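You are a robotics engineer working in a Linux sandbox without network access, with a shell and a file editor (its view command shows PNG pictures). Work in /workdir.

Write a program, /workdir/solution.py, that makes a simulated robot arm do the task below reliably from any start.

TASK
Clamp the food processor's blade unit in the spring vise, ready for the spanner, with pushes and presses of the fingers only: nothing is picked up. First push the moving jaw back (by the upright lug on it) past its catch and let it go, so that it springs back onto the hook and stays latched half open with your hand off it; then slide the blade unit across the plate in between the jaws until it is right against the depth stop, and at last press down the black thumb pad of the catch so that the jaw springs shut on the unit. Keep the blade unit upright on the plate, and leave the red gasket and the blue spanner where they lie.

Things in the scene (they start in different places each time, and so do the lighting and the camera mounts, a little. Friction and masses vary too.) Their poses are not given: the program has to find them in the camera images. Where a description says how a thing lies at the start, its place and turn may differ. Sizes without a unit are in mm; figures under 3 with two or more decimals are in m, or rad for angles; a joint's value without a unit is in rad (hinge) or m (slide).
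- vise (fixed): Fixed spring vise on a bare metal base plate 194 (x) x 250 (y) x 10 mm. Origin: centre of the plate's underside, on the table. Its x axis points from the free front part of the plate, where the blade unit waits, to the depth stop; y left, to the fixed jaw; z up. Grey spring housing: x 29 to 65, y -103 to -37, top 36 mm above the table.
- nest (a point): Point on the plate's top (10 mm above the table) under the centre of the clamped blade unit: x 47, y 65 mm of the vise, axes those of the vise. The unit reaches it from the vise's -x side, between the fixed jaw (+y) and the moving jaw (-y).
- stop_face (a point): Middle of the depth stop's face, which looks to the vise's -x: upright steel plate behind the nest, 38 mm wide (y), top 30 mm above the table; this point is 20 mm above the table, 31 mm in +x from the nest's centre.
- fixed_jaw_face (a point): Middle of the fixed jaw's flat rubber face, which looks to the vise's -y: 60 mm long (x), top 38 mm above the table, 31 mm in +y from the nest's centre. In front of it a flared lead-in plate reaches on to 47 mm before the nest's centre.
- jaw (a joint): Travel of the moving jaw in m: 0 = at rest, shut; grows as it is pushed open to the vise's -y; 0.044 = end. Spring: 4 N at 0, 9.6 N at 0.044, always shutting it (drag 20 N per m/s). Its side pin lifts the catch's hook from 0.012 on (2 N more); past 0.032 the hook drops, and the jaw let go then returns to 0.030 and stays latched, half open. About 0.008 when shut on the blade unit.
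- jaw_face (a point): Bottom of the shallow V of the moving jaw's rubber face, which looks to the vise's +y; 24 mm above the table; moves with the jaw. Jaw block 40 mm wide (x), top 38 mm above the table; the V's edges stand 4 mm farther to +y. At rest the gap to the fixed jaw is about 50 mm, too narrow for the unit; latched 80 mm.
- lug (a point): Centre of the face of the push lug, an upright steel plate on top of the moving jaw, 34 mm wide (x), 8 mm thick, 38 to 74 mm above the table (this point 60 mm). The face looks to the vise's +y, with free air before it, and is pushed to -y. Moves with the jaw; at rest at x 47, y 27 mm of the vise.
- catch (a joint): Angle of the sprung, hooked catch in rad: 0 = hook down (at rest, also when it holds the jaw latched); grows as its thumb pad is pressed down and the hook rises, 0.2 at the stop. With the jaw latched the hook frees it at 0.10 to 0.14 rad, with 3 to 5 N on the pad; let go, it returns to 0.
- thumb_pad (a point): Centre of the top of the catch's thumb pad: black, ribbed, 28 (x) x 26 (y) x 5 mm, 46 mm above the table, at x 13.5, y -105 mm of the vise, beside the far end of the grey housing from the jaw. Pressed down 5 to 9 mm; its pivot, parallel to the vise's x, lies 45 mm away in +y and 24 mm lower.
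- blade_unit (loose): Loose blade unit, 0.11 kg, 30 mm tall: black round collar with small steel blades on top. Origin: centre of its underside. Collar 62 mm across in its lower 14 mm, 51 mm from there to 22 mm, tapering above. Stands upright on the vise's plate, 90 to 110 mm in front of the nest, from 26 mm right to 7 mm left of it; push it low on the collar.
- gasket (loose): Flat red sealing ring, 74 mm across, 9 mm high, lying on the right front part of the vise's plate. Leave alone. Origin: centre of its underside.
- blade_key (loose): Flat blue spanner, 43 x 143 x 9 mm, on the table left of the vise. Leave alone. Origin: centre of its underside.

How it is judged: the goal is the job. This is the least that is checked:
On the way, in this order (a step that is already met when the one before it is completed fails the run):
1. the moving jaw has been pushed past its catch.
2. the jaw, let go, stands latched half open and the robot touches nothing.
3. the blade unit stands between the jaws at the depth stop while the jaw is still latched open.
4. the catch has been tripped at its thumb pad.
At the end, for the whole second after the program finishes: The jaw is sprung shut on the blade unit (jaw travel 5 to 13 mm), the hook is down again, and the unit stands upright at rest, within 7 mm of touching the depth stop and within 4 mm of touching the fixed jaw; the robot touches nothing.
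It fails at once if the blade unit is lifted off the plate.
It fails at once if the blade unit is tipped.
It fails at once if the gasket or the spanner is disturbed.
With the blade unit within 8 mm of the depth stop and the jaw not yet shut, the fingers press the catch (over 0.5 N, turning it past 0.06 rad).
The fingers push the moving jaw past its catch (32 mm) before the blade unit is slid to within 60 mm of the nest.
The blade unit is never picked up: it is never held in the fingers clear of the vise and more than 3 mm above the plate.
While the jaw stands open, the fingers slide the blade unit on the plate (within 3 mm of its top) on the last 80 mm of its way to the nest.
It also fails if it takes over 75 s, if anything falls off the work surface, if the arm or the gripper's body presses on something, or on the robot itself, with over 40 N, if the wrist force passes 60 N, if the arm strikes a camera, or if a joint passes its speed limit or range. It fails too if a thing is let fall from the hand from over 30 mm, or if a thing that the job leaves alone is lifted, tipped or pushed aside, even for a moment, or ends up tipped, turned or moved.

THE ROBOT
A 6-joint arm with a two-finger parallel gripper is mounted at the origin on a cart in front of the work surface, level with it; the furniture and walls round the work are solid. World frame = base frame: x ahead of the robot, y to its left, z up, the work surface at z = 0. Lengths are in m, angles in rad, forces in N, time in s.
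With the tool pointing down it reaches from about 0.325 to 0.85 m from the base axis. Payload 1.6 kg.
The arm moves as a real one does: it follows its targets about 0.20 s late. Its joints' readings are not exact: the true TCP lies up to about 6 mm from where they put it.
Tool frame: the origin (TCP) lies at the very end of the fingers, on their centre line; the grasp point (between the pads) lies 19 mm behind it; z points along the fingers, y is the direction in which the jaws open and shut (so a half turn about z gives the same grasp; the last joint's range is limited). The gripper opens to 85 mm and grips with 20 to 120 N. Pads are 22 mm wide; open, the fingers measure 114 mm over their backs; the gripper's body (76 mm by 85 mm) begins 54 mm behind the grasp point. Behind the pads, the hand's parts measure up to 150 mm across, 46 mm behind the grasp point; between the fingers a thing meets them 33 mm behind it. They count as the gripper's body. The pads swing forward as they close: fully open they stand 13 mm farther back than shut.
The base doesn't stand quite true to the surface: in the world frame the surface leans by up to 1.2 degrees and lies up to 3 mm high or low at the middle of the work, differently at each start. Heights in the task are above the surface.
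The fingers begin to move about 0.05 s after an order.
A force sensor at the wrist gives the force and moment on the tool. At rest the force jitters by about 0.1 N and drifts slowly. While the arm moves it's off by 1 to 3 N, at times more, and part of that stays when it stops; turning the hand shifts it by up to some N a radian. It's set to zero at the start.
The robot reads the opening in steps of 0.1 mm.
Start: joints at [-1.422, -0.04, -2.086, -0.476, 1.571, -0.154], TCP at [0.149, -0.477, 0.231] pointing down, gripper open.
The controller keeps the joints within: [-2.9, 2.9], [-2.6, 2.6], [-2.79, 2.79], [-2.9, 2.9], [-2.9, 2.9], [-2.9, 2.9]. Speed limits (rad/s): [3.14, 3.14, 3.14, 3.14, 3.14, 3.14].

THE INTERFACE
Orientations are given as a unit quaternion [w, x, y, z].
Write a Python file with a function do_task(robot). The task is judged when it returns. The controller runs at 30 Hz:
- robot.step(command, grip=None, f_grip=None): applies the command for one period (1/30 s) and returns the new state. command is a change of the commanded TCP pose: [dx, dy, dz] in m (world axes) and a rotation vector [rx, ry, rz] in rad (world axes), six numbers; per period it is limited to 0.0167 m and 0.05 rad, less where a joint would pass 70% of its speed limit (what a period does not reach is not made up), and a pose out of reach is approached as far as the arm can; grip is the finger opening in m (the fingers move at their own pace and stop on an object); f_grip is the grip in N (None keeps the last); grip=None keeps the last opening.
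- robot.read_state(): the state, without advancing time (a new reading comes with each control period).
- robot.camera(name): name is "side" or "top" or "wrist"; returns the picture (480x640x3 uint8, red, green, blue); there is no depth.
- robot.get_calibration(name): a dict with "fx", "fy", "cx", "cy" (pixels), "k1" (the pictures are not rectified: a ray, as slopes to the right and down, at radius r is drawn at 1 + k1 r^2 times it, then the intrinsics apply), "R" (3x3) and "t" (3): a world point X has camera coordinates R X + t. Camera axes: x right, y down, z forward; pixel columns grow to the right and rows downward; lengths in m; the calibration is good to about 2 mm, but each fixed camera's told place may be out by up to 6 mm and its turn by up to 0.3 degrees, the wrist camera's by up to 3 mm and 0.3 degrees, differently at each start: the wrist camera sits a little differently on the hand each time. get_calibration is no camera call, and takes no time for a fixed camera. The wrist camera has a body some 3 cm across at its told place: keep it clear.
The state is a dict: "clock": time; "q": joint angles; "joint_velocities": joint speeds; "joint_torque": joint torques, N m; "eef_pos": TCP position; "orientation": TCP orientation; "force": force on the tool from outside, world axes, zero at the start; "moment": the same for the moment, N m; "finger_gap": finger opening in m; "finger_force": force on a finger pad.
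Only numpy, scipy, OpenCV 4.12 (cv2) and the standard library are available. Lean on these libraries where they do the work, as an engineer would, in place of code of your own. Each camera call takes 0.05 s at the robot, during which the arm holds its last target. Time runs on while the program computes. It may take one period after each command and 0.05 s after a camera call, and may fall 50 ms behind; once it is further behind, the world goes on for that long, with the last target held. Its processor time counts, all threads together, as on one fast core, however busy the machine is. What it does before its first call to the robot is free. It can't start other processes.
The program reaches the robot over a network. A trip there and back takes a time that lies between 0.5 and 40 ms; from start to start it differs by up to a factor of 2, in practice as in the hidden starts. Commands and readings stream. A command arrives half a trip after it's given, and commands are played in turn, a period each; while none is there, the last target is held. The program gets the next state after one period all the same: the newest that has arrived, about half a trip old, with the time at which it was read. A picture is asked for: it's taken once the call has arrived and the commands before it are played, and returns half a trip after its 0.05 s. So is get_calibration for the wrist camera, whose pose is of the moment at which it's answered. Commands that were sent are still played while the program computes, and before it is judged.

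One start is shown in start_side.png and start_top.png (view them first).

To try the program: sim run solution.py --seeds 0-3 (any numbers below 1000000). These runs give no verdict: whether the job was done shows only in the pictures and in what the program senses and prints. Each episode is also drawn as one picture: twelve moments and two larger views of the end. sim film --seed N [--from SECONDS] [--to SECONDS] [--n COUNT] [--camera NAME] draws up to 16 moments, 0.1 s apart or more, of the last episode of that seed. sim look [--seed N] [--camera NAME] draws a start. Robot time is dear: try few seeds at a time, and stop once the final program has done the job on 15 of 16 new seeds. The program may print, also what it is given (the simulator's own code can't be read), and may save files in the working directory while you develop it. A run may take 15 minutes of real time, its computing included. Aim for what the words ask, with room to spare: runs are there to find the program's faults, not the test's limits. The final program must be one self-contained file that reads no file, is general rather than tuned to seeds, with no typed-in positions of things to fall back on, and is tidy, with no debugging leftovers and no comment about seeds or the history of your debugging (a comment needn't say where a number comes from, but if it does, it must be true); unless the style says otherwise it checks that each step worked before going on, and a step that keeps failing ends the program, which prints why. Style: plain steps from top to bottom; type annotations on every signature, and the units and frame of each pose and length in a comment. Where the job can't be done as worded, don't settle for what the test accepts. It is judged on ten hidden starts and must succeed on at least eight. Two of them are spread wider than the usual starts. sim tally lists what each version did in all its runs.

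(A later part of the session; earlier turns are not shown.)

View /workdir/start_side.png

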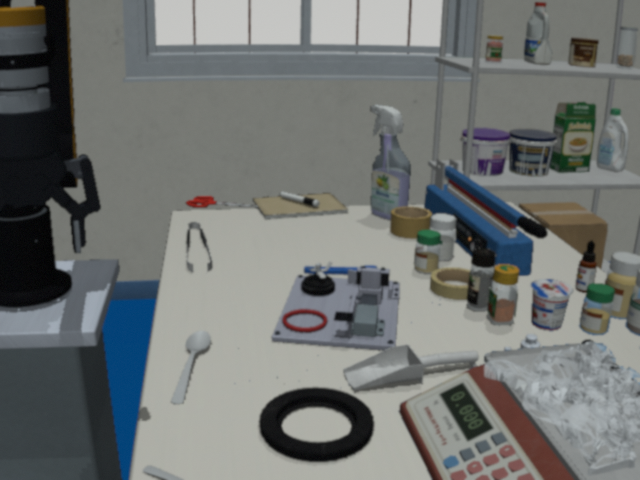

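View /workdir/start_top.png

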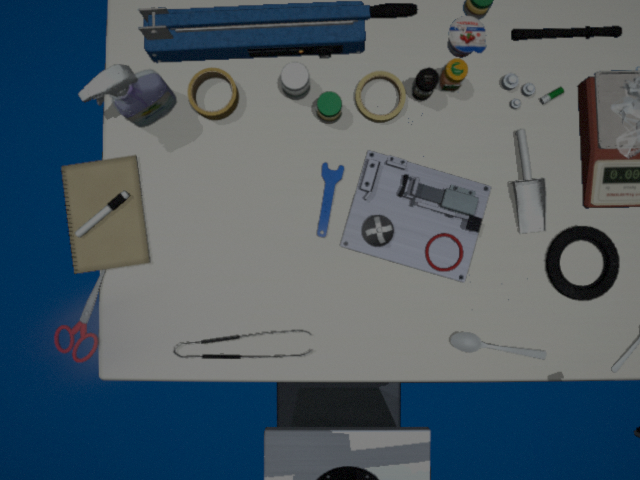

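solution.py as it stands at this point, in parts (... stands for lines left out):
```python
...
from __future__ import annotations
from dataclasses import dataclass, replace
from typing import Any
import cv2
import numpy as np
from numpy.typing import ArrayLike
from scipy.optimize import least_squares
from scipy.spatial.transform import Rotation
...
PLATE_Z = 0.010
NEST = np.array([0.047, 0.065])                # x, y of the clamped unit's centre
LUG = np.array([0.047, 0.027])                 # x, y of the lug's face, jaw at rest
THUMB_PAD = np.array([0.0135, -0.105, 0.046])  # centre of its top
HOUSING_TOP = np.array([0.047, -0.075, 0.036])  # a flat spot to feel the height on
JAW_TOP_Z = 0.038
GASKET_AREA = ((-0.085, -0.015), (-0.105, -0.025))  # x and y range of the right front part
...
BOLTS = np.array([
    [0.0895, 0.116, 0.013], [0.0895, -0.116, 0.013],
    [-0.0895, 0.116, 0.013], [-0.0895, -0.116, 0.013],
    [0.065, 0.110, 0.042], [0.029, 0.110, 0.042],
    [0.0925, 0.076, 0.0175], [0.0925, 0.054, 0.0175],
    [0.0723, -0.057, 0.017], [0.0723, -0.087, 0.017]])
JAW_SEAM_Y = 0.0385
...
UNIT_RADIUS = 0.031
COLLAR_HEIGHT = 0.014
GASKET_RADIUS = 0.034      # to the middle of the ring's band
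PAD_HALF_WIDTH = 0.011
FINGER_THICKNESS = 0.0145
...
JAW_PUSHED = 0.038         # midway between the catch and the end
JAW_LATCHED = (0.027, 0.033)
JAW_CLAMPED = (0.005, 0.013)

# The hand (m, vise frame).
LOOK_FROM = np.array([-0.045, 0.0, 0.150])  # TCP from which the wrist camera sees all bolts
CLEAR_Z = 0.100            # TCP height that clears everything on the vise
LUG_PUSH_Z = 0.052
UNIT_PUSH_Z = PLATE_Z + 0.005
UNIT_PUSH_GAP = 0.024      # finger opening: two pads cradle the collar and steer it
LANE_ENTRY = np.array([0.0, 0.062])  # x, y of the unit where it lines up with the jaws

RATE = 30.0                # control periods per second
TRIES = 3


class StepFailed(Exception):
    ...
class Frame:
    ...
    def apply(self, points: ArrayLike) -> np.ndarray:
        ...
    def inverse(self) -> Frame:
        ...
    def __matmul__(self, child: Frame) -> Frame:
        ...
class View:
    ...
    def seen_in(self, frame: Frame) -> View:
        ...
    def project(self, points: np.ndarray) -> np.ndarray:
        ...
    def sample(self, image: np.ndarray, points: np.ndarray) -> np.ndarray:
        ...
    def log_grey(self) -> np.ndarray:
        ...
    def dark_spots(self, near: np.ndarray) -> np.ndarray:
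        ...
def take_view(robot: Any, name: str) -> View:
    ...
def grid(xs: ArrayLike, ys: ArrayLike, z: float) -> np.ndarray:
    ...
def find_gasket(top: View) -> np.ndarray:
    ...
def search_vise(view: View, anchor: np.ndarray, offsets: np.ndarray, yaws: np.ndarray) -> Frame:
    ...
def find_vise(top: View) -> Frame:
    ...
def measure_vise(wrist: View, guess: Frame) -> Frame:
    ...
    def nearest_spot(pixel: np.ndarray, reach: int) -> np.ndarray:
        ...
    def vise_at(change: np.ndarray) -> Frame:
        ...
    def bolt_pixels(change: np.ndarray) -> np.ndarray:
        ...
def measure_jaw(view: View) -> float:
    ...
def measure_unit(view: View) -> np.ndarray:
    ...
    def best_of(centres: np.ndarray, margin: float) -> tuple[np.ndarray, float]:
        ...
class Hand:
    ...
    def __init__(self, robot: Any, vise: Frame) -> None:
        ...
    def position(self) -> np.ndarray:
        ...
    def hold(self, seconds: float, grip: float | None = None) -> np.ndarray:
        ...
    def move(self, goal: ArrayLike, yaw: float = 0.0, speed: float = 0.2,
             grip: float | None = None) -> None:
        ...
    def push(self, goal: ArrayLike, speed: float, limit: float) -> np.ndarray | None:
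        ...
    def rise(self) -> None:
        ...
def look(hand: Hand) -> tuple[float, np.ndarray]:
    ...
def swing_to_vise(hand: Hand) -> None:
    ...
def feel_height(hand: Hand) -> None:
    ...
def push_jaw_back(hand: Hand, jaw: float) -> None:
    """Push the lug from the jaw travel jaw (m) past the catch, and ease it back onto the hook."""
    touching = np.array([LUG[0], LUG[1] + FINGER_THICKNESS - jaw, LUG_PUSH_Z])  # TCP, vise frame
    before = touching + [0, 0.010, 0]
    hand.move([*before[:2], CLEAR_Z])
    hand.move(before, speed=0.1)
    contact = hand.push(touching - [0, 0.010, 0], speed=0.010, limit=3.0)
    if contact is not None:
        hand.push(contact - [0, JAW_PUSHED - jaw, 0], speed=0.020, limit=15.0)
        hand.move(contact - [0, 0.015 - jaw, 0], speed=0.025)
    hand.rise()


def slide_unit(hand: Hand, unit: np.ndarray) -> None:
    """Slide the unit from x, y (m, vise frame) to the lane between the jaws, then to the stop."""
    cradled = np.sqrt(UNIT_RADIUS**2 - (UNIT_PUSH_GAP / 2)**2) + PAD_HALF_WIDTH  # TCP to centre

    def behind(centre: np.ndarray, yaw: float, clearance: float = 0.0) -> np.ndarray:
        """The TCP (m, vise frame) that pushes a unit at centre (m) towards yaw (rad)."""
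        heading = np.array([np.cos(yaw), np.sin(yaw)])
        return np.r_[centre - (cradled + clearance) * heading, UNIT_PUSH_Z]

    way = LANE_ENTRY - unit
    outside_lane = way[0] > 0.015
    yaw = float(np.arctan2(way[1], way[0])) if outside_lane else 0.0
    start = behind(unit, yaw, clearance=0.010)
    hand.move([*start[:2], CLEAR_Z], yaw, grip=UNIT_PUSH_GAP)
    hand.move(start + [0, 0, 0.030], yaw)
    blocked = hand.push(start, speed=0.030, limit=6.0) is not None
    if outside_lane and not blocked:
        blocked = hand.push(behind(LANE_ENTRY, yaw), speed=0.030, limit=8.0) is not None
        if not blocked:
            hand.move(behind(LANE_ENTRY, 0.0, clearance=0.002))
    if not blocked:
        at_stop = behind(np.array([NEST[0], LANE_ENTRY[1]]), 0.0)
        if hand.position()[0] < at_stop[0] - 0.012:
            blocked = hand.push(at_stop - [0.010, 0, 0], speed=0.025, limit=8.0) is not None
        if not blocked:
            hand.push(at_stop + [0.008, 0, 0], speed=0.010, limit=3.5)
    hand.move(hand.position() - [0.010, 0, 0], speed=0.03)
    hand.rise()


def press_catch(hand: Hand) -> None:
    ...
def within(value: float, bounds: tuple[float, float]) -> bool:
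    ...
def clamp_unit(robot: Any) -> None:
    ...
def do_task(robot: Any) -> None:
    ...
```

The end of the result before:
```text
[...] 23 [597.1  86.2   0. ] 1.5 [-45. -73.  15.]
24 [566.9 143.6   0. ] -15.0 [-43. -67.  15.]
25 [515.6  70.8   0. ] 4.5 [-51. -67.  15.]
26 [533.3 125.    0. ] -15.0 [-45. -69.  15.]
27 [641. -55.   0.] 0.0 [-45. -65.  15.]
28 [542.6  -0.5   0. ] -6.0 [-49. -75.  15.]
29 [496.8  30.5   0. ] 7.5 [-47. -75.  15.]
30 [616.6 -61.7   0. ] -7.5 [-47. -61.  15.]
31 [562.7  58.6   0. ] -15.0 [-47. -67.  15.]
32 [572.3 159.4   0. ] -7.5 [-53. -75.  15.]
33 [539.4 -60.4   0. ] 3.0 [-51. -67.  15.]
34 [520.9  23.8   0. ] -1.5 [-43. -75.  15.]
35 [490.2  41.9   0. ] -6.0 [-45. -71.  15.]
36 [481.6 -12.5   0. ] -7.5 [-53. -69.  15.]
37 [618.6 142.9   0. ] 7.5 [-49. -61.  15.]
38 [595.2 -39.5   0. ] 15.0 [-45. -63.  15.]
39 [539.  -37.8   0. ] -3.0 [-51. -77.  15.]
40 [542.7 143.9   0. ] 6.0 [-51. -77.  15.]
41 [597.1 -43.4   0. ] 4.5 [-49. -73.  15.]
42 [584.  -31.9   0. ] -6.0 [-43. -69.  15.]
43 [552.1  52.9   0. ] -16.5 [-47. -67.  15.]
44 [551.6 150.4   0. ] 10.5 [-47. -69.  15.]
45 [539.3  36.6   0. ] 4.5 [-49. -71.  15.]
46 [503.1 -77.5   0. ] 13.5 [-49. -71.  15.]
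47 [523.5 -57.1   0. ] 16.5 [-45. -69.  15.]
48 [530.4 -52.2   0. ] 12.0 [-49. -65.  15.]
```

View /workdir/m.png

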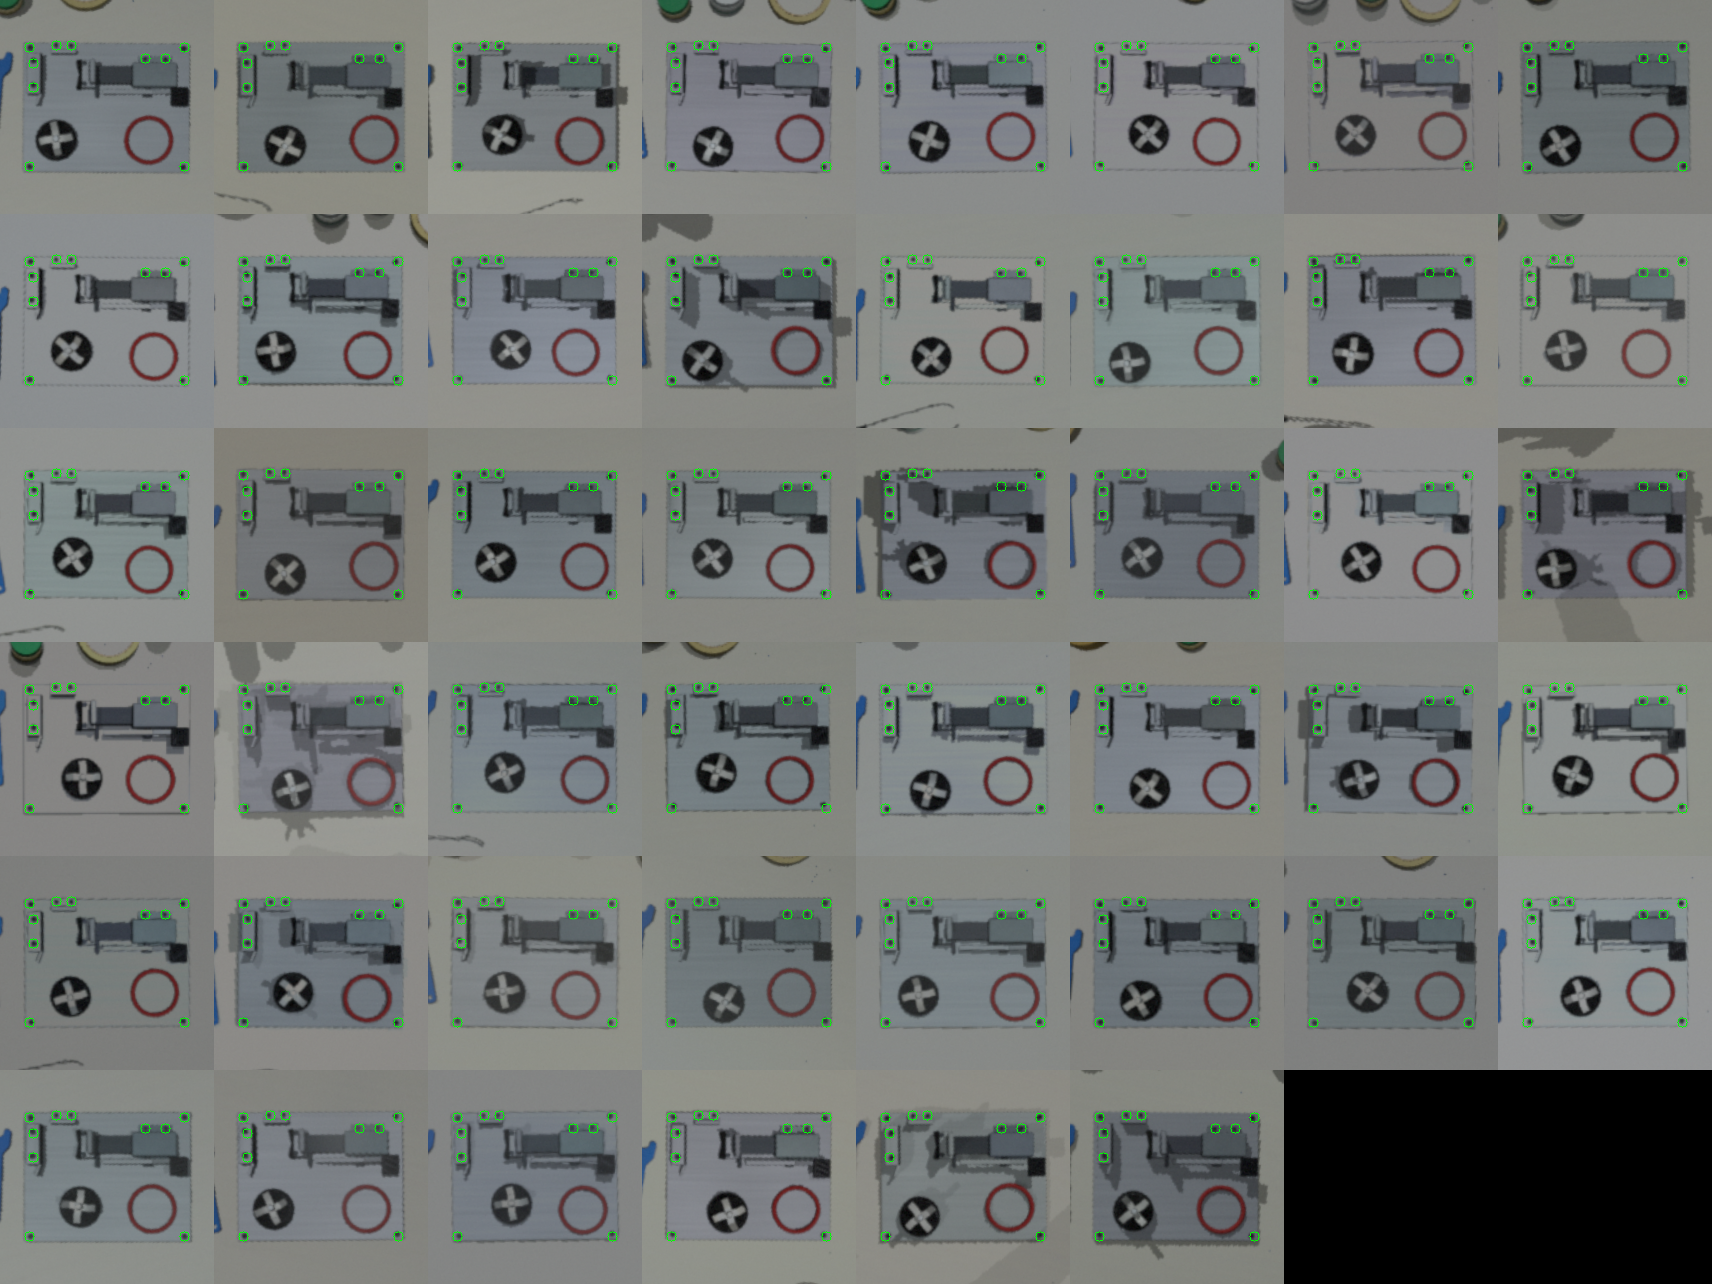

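```bash
cd /workdir; python3 - <<'E'
s=open('solution.py').read()
s=s.replace("hand.move(contact - [0, 0.015 - jaw, 0], speed=0.025)","hand.move(before, speed=0.035)")
s=s.replace("""    yaw = float(np.arctan2(way[1], way[0])) if outside_lane else 0.0
    start = behind(unit, yaw, clearance=0.010)
""","""    bearing = np.arctan2(way[1], way[0]) if outside_lane else 0.0
    yaw = bearing / 2  # the cradle steers the other half, and the fingers keep off the gasket
    start = behind(unit - 0.012 * np.array([np.cos(bearing), np.sin(bearing)]), yaw)
""")
s=s.replace("LANE_ENTRY = np.array([0.0, 0.062])","LANE_ENTRY = np.array([0.003, 0.062])")
open('solution.py','w').write(s)
E
cat > tail.py <<'E'

_do=do_task
def do_task(robot):
    import pickle
    log=[];shots=[];ev=[]
    class W:
        def __getattr__(s,n): return getattr(robot,n)
        def step(s,c,g=None):
            r=robot.step(c,g);log.append((r,np.array(c)));return r
    global take_view
    tv=take_view
    def take_view(r,n):
        v=tv(r,n);shots.append((n,v.rgb,v.lens,robot.read_state()));return v
    op=Hand.push
    def push(self,goal,speed,limit):
        a=len(log);r=op(self,goal,speed,limit)
        ev.append((a,len(log),self.vise.rotation.as_matrix(),self.vise.origin,self.offset.copy()))
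        print('  push t=%.1f'%log[-1][0]['clock'],np.round(np.array(goal)*1e3,1),'->',None if r is None else np.round(r*1e3,1),np.round(self.position()*1e3,1))
        return r
    Hand.push=push
    _do(W())
    tag='%d'%(abs(shots[0][2]['t'][0])*1e6)
    print('tag',tag)
    pickle.dump((log,shots,ev),open(f'd/r{tag}.pkl','wb'))
E
cat solution.py tail.py > dev.py; sim run dev.py --seeds 0
```

```text
seed 0: ran (42.31 s, 0.49 s of it while the program computed)
  peaks (forces smoothed over 0.04 s; joint_speed as a share of its limit): {'wrist_N': 24.65, 'joint_speed': 0.23}
  printed:
    seen: jaw 0.5 mm open, unit [-97.5  11. ] mm from the nest
      push t=8.6 [ 47. -75.  26.] -> [ 47.5 -75.7  38.2] [ 47.6 -75.7  38.1]
      push t=13.3 [47. 31. 52.] -> [46.8 41.1 51.7] [46.8 40.3 51.7]
      push t=15.7 [46.8  3.6 51.7] -> None [46.7  5.5 51.9]
    seen: jaw 30.5 mm open, unit [-97.5  11. ] mm from the nest
      push t=23.1 [-101.4   84.1   15. ] -> None [-101.6   84.2   14.9]
      push t=25.9 [-36.3  67.1  15. ] -> None [-36.5  67.   14.9]
      push t=28.8 [-2.6 62.  15. ] -> None [-2.9 62.1 15.2]
      push t=30.9 [15.4 62.  15. ] -> [11.1 62.1 14.8] [11.5 62.2 14.7]
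    seen: jaw 30.5 mm open, unit [  0.5 -11.5] mm from the nest
      push t=38.3 [  13.5 -105.    35. ] -> [  14.5 -107.8   37.5] [  14.6 -107.9   37.3]
    seen: jaw 8.0 mm open, unit [0.5 0.5] mm from the nest
    done: the blade unit is clamped
    tag 56398
seed 0 drawn, picture: /workdir/pics/film_3_0.png
1 run
```

View /workdir/pics/film_3_0.png

```bash
cd /workdir; cat > an.py <<'E'
import pickle,sys,numpy as np,cv2
np.set_printoptions(precision=1,suppress=True)
log,shots,ev=pickle.load(open(f'd/r{sys.argv[1]}.pkl','rb'))
W=[s[1][...,::-1] for s in shots if s[0]=='wrist']
cv2.imwrite('m.png',np.vstack([np.hstack(W[:2]),np.hstack(W[-2:])]))
for k in map(int,sys.argv[2:]):
    a,b,R,o,off=ev[k];print('ev',k)
    for s,c in log[a:b+6:2]: print('%.2f'%s['clock'],((s['eef_pos']-o)@R-off)*1e3,s['force']@R-log[a+3][0]['force']@R,'%.1f'%(s['finger_gap']*1e3))
E
python3 an.py 56398 0 1 2 4 5 6 7
```

View /workdir/m.png

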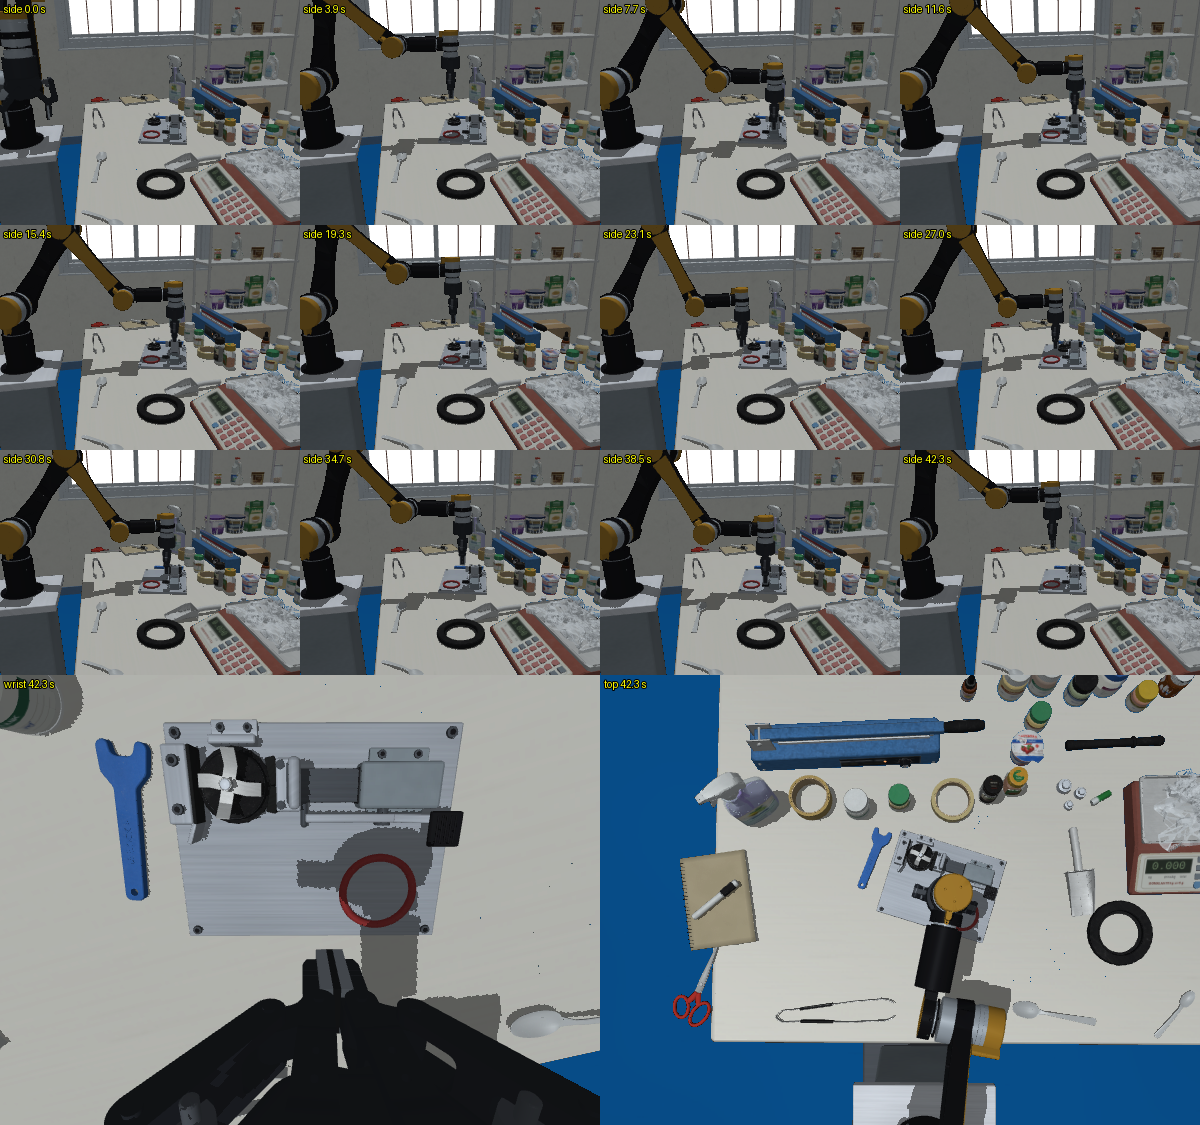

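```text
ev 0
6.90 [ 47.8 -75.6  48.4] [-0.1 -0.3  0.3] 0.0
6.97 [ 47.7 -75.6  48.1] [-0.  -0.2 -0. ] 0.0
7.03 [ 47.7 -75.6  48. ] [ 0.3 -0.4 -0. ] 0.0
7.10 [ 47.6 -75.6  47.8] [ 0. -0.  0.] 0.0
7.17 [ 47.6 -75.6  47.6] [0.  0.1 0.4] 0.0
7.23 [ 47.6 -75.6  47.2] [ 0.   0.2 -0.1] 0.0
7.30 [ 47.5 -75.6  46.7] [ 0.1 -0.1 -0.2] 0.0
7.37 [ 47.5 -75.6  46.1] [ 0.2 -0.1 -0.1] 0.0
7.43 [ 47.4 -75.6  45.5] [ 0.  -0.1 -0.1] 0.0
7.50 [ 47.4 -75.6  44.8] [ 0.2 -0.3  0. ] 0.0
7.57 [ 47.4 -75.6  44.2] [ 0.4 -0.  -0.2] 0.0
7.63 [ 47.4 -75.6  43.5] [ 0.2 -0.2 -0.1] 0.0
7.70 [ 47.3 -75.6  42.9] [ 0.2 -0.  -0.3] 0.0
7.77 [ 47.3 -75.6  42.2] [ 0.2 -0.  -0. ] 0.0
7.83 [ 47.3 -75.7  41.6] [0.3 0.  0. ] 0.0
7.90 [ 47.3 -75.6  40.9] [0.2 0.2 0.2] 0.0
7.97 [ 47.3 -75.7  40.3] [ 0.2 -0.1 -0. ] 0.0
8.03 [ 47.2 -75.7  39.6] [ 0.3 -0.4 -0.2] 0.0
8.10 [ 47.2 -75.7  39. ] [0.4 0.1 0.2] 0.0
8.17 [ 47.2 -75.7  38.3] [-0.  -0.2  0.2] 0.0
8.23 [ 47.5 -75.7  38.2] [-5.3  0.2  8.3] -0.0
8.30 [ 47.6 -75.7  38.2] [-15.2   0.3  18.4] -0.0
8.37 [ 47.6 -75.7  38.1] [-15.8   0.2  18.9] -0.0
8.43 [ 47.6 -75.7  38.1] [-15.7   0.2  18.9] -0.0
8.50 [ 47.6 -75.7  38.2] [-15.6   0.4  18.9] -0.0
8.57 [ 47.6 -75.7  38.1] [-15.7   0.3  18.9] -0.0
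8.63 [ 47.6 -75.7  38.1] [-15.6   0.3  18.8] -0.0
8.70 [ 47.6 -75.7  38.2] [-13.3   0.2  16.5] -0.0
8.77 [ 46.7 -75.7  38.4] [ 0.9 -0.  -1.4] -0.0
ev 1
11.53 [47.1 51.8 52.2] [-0.  -0.  -0.2] 0.0
11.60 [47.  51.8 52.1] [-0.1  0.1 -0.3] 0.0
11.67 [47.  51.8 52. ] [ 0.  -0.  -0.1] 0.0
11.73 [47.  51.8 51.9] [ 0.3  0.1 -0.3] 0.0
11.80 [46.9 51.8 51.8] [ 0.1  0.2 -0.1] 0.0
11.87 [46.8 51.7 51.7] [-0.1 -0.1 -0.2] 0.0
11.93 [46.7 51.6 51.6] [ 0.6  0.2 -0.2] 0.0
12.00 [46.6 51.2 51.4] [ 0.3  0.  -0.5] 0.0
12.07 [46.5 50.5 51.2] [ 0.4  0.1 -0.4] 0.0
12.13 [46.5 49.7 51. ] [ 0.3  0.1 -0.5] 0.0
12.20 [46.5 48.8 50.8] [ 0.4 -0.   0. ] 0.0
12.27 [46.5 48.  50.6] [-0.1  0.3 -0.4] 0.0
12.33 [46.5 47.2 50.4] [ 0.1  0.6 -0. ] 0.0
12.40 [46.5 46.4 50.5] [-0.4  0.3 -0.5] 0.0
12.47 [46.6 45.7 50.8] [-0.3  0.7 -0.1] 0.0
12.53 [46.7 45.  51. ] [-0.1  0.9 -0. ] 0.0
12.60 [46.8 44.4 51.2] [ 0.3  0.7 -0. ] 0.0
12.67 [46.8 43.7 51.4] [-0.1  0.  -0.3] 0.0
12.73 [46.9 43.1 51.5] [ 0.1  0.1 -0.2] 0.0
12.80 [46.9 42.4 51.6] [-0.   0.5 -0.2] 0.0
12.87 [46.9 41.8 51.7] [ 0.1  0.3 -0.2] 0.0
12.93 [46.9 41.2 51.7] [ 0.4  2.2 -0.7] -0.0
13.00 [46.8 41.1 51.7] [ 2.1  4.2 -1.9] -0.0
13.07 [46.8 40.7 51.7] [ 2.7  4.7 -2.1] -0.0
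13.13 [46.8 40.3 51.7] [ 2.2  4.2 -1.8] -0.0
13.20 [46.8 40.3 51.7] [ 2.2  4.3 -1.9] -0.0
13.27 [46.8 40.3 51.7] [ 2.2  4.3 -2. ] -0.0
13.33 [46.8 40.3 51.7] [ 2.2  4.3 -2. ] -0.0
13.40 [46.8 40.3 51.7] [ 2.2  4.2 -1.9] -0.0
13.47 [46.8 40.3 51.7] [ 2.2  4.4 -2. ] -0.0
13.53 [46.8 40.3 51.7] [ 2.3  4.4 -2.1] -0.0
ev 2
13.37 [46.8 40.3 51.7] [-0.  -0.1  0.1] -0.0
13.43 [46.8 40.3 51.7] [-0.1 -0.1  0.2] -0.0
13.50 [46.8 40.3 51.7] [ 0.  -0.1  0.1] -0.0
13.57 [46.8 40.3 51.7] [-0.1 -0.1  0. ] -0.0
13.63 [46.9 40.2 51.7] [-0.9  0.1  0.2] -0.0
13.70 [46.9 39.6 51.7] [-1.2  0.3  0.2] -0.0
13.77 [46.9 38.7 51.7] [-1.   0.4  1. ] -0.0
13.83 [46.8 37.6 51.7] [-1.1  0.2  0.4] -0.0
13.90 [46.8 36.3 51.7] [-1.2  0.5  0.7] -0.0
13.97 [46.8 35.1 51.7] [-1.6  0.8  1.1] -0.0
14.03 [46.8 33.8 51.7] [-1.5  1.2  0.8] -0.0
14.10 [46.9 32.6 51.8] [-1.5  1.5  1.2] -0.0
14.17 [46.8 31.3 51.8] [-1.4  1.8  0.9] -0.0
14.23 [46.8 30.1 51.8] [-1.3  1.6  0.5] -0.0
14.30 [46.8 28.8 51.8] [-1.2  2.   0.7] -0.0
14.37 [46.8 27.9 51.8] [-0.4  4.2 -0.3] -0.0
14.43 [46.8 26.9 51.8] [ 0.2  4.5 -1. ] -0.0
14.50 [46.8 25.8 51.8] [ 0.5  5.2 -0.4] -0.0
14.57 [46.7 24.7 51.8] [ 0.7  5.  -0.5] -0.0
14.63 [46.7 23.5 51.8] [ 0.9  5.3 -1.1] -0.0
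14.70 [46.7 22.4 51.8] [ 1.   6.1 -1.3] -0.0
14.77 [46.7 21.3 51.8] [ 1.1  6.8 -0.7] -0.0
14.83 [46.7 20.1 51.9] [ 0.8  6.8 -1.5] -0.0
14.90 [46.7 18.8 51.9] [ 0.8  5.8 -1.2] -0.0
14.97 [46.7 17.3 51.9] [ 0.1  5.  -0. ] -0.0
15.03 [46.7 15.9 51.8] [ 0.   5.1 -0.2] -0.0
15.10 [46.7 14.6 51.8] [-0.3  5.6  0.4] -0.0
15.17 [46.7 13.2 51.8] [-1.   4.6  0.3] -0.0
15.23 [46.7 11.7 51.9] [-0.9  3.1  0.6] -0.0
15.30 [46.7 10.3 51.8] [-1.3  4.   0.7] -0.0
15.37 [46.7  9.  51.9] [-0.9  4.1  0.7] -0.0
15.43 [46.7  7.8 51.9] [-1.1  4.3  0.8] -0.0
15.50 [46.7  6.8 51.9] [-1.2  4.1  1.2] -0.0
15.57 [46.7  6.1 51.9] [-1.2  4.2  1. ] -0.0
15.63 [46.7  5.7 51.9] [-1.1  4.3  0.9] -0.0
15.70 [46.7  5.5 51.9] [-1.2  4.4  1. ] -0.0
15.77 [46.7  5.4 51.9] [-1.1  4.3  1. ] -0.0
15.83 [46.7  5.4 51.9] [-1.1  4.5  0.9] -0.0
15.90 [46.7  5.4 51.9] [-1.1  4.4  0.9] -0.0
ev 4
23.18 [-101.6   84.2   14.9] [-0.2  0.1 -0.1] 24.0
23.25 [-101.6   84.2   14.8] [ 0.1  0.1 -0. ] 24.0
23.32 [-101.6   84.2   14.7] [ 0.   0.2 -0. ] 24.0
23.38 [-101.6   84.2   14.7] [0.1 0.1 0. ] 24.0
23.45 [-101.7   84.1   14.4] [-0.2  0.2  0.1] 24.0
23.52 [-101.    83.9   14.3] [-0.5  0.8 -0.2] 24.0
23.58 [-99.4  83.5  14.4] [ 0.5  0.6 -0.1] 24.0
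23.65 [-97.6  83.1  14.5] [-0.4 -0.2 -0.5] 24.0
23.72 [-95.7  82.6  14.5] [-0.5  0.1  0.4] 24.0
23.78 [-93.7  82.   14.6] [0.4 0.7 0.4] 24.0
23.85 [-91.8  81.5  14.6] [0.2 0.7 0. ] 24.0
23.92 [-89.8  81.   14.7] [ 0.4 -0.2 -0.6] 24.0
23.98 [-87.9  80.5  14.7] [ 0.2  0.1 -0. ] 24.0
24.05 [-86.   80.   14.7] [-1.1  0.8 -0.5] 24.0
24.12 [-84.1  79.5  14.6] [-0.6  0.8 -0.3] 24.0
24.18 [-82.2  79.   14.7] [-0.7  0.4 -0. ] 24.0
24.25 [-80.2  78.5  14.7] [0.  0.7 0. ] 24.0
24.32 [-78.3  78.   14.7] [-0.6  0.2  0.2] 24.0
24.38 [-76.4  77.5  14.7] [-0.7  0.2 -0.3] 24.0
24.45 [-74.4  77.   14.7] [-0.9 -0.2  0.1] 24.0
24.52 [-72.5  76.4  14.7] [-0.7 -0.3  0.1] 24.0
24.58 [-70.6  75.9  14.8] [-0.5  0.6  0.3] 24.0
24.65 [-68.7  75.4  14.7] [-1.1  0.4 -0.1] 24.0
24.72 [-66.7  74.9  14.8] [-1.3 -0.1 -0.4] 24.0
24.78 [-64.8  74.4  14.8] [-1.2  0.1 -0.1] 24.0
24.85 [-62.9  73.9  14.8] [-0.3  0.4 -0.7] 24.0
24.92 [-61.   73.4  14.8] [-0.5  0.5 -0.5] 24.0
24.98 [-59.   72.9  14.8] [-0.7 -0.1 -0.3] 24.0
25.05 [-57.1  72.4  14.8] [-0.3  0.3 -0.7] 24.0
25.12 [-55.2  71.9  14.8] [-0.6  0.1 -0.8] 24.0
25.18 [-53.3  71.4  14.8] [-0.5 -0.2 -0.5] 24.0
25.25 [-51.3  70.9  14.8] [ 0.4 -0.5 -0.2] 24.0
25.32 [-49.4  70.4  14.8] [-0.6 -0.1 -0.3] 24.0
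25.38 [-47.5  69.9  14.8] [-1.   0.2 -0.6] 24.0
25.45 [-45.6  69.4  14.9] [-0.5  0.3 -0.5] 24.0
25.52 [-43.7  68.9  14.9] [ 0.  -0.1 -0.8] 24.0
25.58 [-41.8  68.4  14.9] [ 0.3  0.3 -0.9] 24.0
25.65 [-39.8  67.9  14.9] [-0.4  0.2 -0.5] 24.0
25.72 [-38.3  67.5  14.9] [-0.9  0.3 -0.4] 24.0
25.78 [-37.4  67.2  14.9] [-0.4  0.6 -0.2] 24.0
25.85 [-36.9  67.1  14.9] [-0.3  0.1 -0.1] 24.0
25.92 [-36.6  67.   14.9] [-0.5  0.3 -0.3] 24.0
25.98 [-36.4  67.   14.9] [-0.6  0.3 -0. ] 24.0
26.05 [-36.3  66.9  14.9] [-0.5  0.2 -0.1] 24.0
26.12 [-36.3  66.9  14.9] [-0.3  0.2 -0.1] 24.0
ev 5
26.85 [-38.2  61.9  14.8] [-0.3  0.1  0. ] 24.0
26.92 [-38.2  61.9  14.9] [ 0.   0.2 -0. ] 24.0
26.98 [-38.2  61.9  14.9] [-0.1 -0.1 -0. ] 24.0
27.05 [-38.2  61.9  15. ] [-0.   0.1  0.1] 24.0
27.12 [-38.2  61.9  15. ] [ 0.2  0.3 -0.2] 24.0
27.18 [-37.6  61.9  15.3] [-0.3 -0.1  0.4] 24.0
27.25 [-36.   62.   16.1] [-0.2  0.  -0.4] 24.0
27.32 [-34.5  62.   16.1] [-0.1  0.8 -0.5] 24.0
27.38 [-33.   62.   15.9] [-0.8  0.3 -0.1] 24.0
27.45 [-31.4  62.1  15.8] [-0.9  0.4  1.3] 24.0
27.52 [-29.7  62.1  15.6] [-1.1  1.   1.6] 24.0
27.58 [-28.1  62.1  15.5] [-1.8  0.7  2. ] 24.0
27.65 [-26.4  62.1  15.4] [-2.3  0.2  2.6] 24.0
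27.72 [-24.8  62.1  15.3] [-2.3  0.5  2.2] 24.0
27.78 [-23.1  62.1  15.3] [-2.6  0.7  3. ] 24.0
27.85 [-21.5  62.1  15.2] [-2.9 -0.   3.1] 24.0
27.92 [-19.8  62.1  15.2] [-2.1 -0.1  3. ] 24.0
27.98 [-18.1  62.1  15.2] [-2.7 -0.1  3.3] 24.0
28.05 [-16.5  62.1  15.2] [-2.8  0.2  4.2] 24.0
28.12 [-14.8  62.1  15.2] [-3.   0.3  3.8] 24.0
28.18 [-13.2  62.1  15.2] [-3.1  0.2  3.5] 24.0
28.25 [-11.5  62.1  15.2] [-3.3 -0.1  3.5] 24.0
28.32 [-9.9 62.1 15.2] [-3.4  0.5  4.1] 24.0
28.38 [-8.2 62.1 15.2] [-2.8  0.4  4.3] 24.0
28.45 [-6.6 62.1 15.2] [-3.5 -0.   4.2] 24.0
28.52 [-5.1 62.1 15.2] [-3.1 -0.4  3.9] 24.0
28.58 [-4.  62.1 15.2] [-2.6  0.3  3.9] 24.0
28.65 [-3.4 62.1 15.1] [-2.8  0.3  4.3] 24.0
28.72 [-3.1 62.1 15.1] [-3.1  0.6  4.4] 24.0
28.78 [-2.9 62.1 15.2] [-3.3  0.4  4.6] 24.0
28.85 [-2.7 62.1 15.2] [-3.2  0.4  4.5] 24.0
28.92 [-2.7 62.1 15.2] [-3.3  0.3  4.5] 24.0
28.98 [-2.7 62.1 15.1] [-3.3  0.5  4.6] 24.0
ev 6
28.82 [-2.8 62.1 15.2] [ 0.2 -0.1 -0.1] 24.0
28.88 [-2.7 62.1 15.1] [ 0.  -0.   0.1] 24.0
28.95 [-2.7 62.1 15.1] [0.1 0.2 0.1] 24.0
29.02 [-2.6 62.1 15.2] [0.  0.2 0.4] 24.0
29.08 [-2.5 62.1 15.1] [-0.2  0.2  0.4] 24.0
29.15 [-2.2 62.1 15.1] [ 0.2 -0.   0.3] 24.0
29.22 [-1.6 62.1 15.1] [ 0.1 -0.2  0.1] 24.0
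29.28 [-1.1 62.1 15.1] [-0.4 -0.2  0.2] 24.0
29.35 [-0.5 62.1 15.1] [-0.2  0.2  0.8] 24.0
29.42 [ 0.1 62.1 15.1] [-0.2 -0.1  0.8] 24.0
29.48 [ 0.8 62.1 15.1] [-0.2  0.4  0.3] 24.0
29.55 [ 1.4 62.1 15.1] [-0.5  0.4  0.2] 24.0
29.62 [ 2.1 62.1 15.1] [-1.   0.5  0.2] 24.0
29.68 [ 2.7 62.1 15.1] [-0.6  0.1  0.2] 24.0
29.75 [ 3.4 62.1 15.1] [-0.5  0.6  0.8] 24.0
29.82 [ 4.  62.1 15.1] [-0.6  0.7  0.8] 24.0
29.88 [ 4.7 62.  15.1] [-0.4  0.2  0.6] 24.0
29.95 [ 5.4 62.1 15.1] [-0.6  0.5  0.4] 24.0
30.02 [ 6.  62.1 15.1] [-0.6  0.3  0.6] 24.0
30.08 [ 6.7 62.1 15.1] [-0.4  0.2  0.9] 24.0
30.15 [ 7.4 62.1 15.1] [-0.8  0.   1.1] 24.0
30.22 [ 8.  62.1 15.1] [-0.5  0.1  1. ] 24.0
30.28 [ 8.6 62.  15. ] [-0.2  0.4  0.7] 24.0
30.35 [ 9.3 62.  15. ] [-0.1  0.4  0.2] 24.0
30.42 [10. 62. 15.] [-0.   0.2  0.6] 24.0
30.48 [10.6 62.  15. ] [-1.   0.1  1.1] 24.0
30.55 [11.  62.1 14.9] [-5.5 -0.7  4.7] 24.0
30.62 [11.3 62.1 14.8] [-10.9  -1.4   8.8] 24.0
30.68 [11.5 62.2 14.7] [-14.5  -2.   12. ] 24.0
30.75 [11.5 62.2 14.7] [-14.3  -1.9  11.9] 24.0
30.82 [11.5 62.1 14.7] [-14.3  -1.9  11.8] 24.0
30.88 [11.5 62.2 14.7] [-14.3  -1.9  11.9] 24.0
30.95 [11.5 62.2 14.7] [-14.3  -1.9  12. ] 24.0
31.02 [11.5 62.2 14.7] [-14.3  -1.8  11.8] 24.0
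31.08 [11.5 62.2 14.7] [-14.1  -1.9  11.8] 24.0
ev 7
36.02 [  14.2 -105.5   52.3] [-0.  -0.2  0.3] 0.0
36.09 [  14.2 -105.5   52.1] [-0.   0.2 -0.1] 0.0
36.16 [  14.1 -105.6   52. ] [-0.2  0.1 -0. ] 0.0
36.23 [  14.1 -105.6   51.8] [ 0.   0.1 -0. ] 0.0
36.29 [  14.  -105.6   51.6] [ 0.   0.1 -0.1] 0.0
36.36 [  14.  -105.6   51.3] [-0.2 -0.2 -0.2] 0.0
36.42 [  14.  -105.6   50.7] [-0.3  0.1 -0.1] 0.0
36.49 [  13.9 -105.6   50.2] [-0.  -0.  -0.1] 0.0
36.56 [  13.9 -105.6   49.5] [ 0.3  0.1 -0.2] 0.0
36.62 [  13.8 -105.6   48.9] [-0.2  0.1 -0.4] 0.0
36.69 [  13.8 -105.6   48.3] [ 0.   0.4 -0.5] 0.0
36.76 [  13.8 -105.6   47.6] [-0.2  0.2 -0.1] 0.0
36.83 [  13.7 -105.6   47. ] [ 0.   0.2 -0.1] 0.0
36.89 [  13.7 -105.6   46.3] [-1.   0.2  2.2] 0.0
36.96 [  13.9 -105.8   46.1] [-5.   0.8  7. ] 0.0
37.02 [  14.  -106.    45.7] [-4.9  0.6  7.5] 0.0
37.09 [  14.  -106.2   45.1] [-5.5 -0.9  8.2] -0.0
37.16 [  14.  -106.6   44.4] [-1.2 -0.3  2.3] -0.0
37.23 [  14.  -107.1   43.6] [-0.2 -0.9  2.3] -0.0
37.29 [  13.7 -107.3   42.5] [ 0.3 -1.2  0.8] 0.0
37.36 [  13.9 -107.3   42.1] [-0.7 -1.3  3.5] -0.0
37.42 [  13.9 -107.4   41.5] [-1.7 -4.1  4.6] -0.0
37.49 [  14.  -107.4   41. ] [-1.6 -5.6  5. ] -0.0
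37.56 [  14.1 -107.4   40.4] [-1.6 -6.   5.4] -0.0
37.62 [  14.1 -107.5   39.9] [-1.4 -5.9  5.2] -0.0
37.69 [  14.2 -107.6   39.3] [-1.5 -6.9  6. ] -0.0
37.76 [  14.2 -107.7   38.7] [-1.5 -7.7  6.1] -0.0
37.83 [  14.2 -107.7   38.1] [-1.2 -7.1  5.9] -0.0
37.89 [  14.4 -107.8   37.7] [-3.1 -8.1  9.7] -0.0
37.96 [  14.5 -107.9   37.4] [-6.6 -8.1 14.2] -0.0
38.02 [  14.6 -107.9   37.3] [-8.9 -8.  16.3] -0.0
38.09 [  14.6 -107.9   37.3] [-8.7 -8.  16.3] -0.0
38.16 [  14.6 -107.9   37.3] [-8.6 -8.1 16.2] -0.0
38.23 [  14.6 -107.9   37.3] [-8.9 -8.1 16.3] -0.0
38.29 [  14.6 -107.9   37.3] [-8.5 -7.9 16.5] -0.0
38.36 [  14.6 -107.9   37.3] [-8.3 -8.2 16.7] -0.0
38.42 [  14.6 -107.9   37.3] [-8.1 -8.  17. ] -0.0
```

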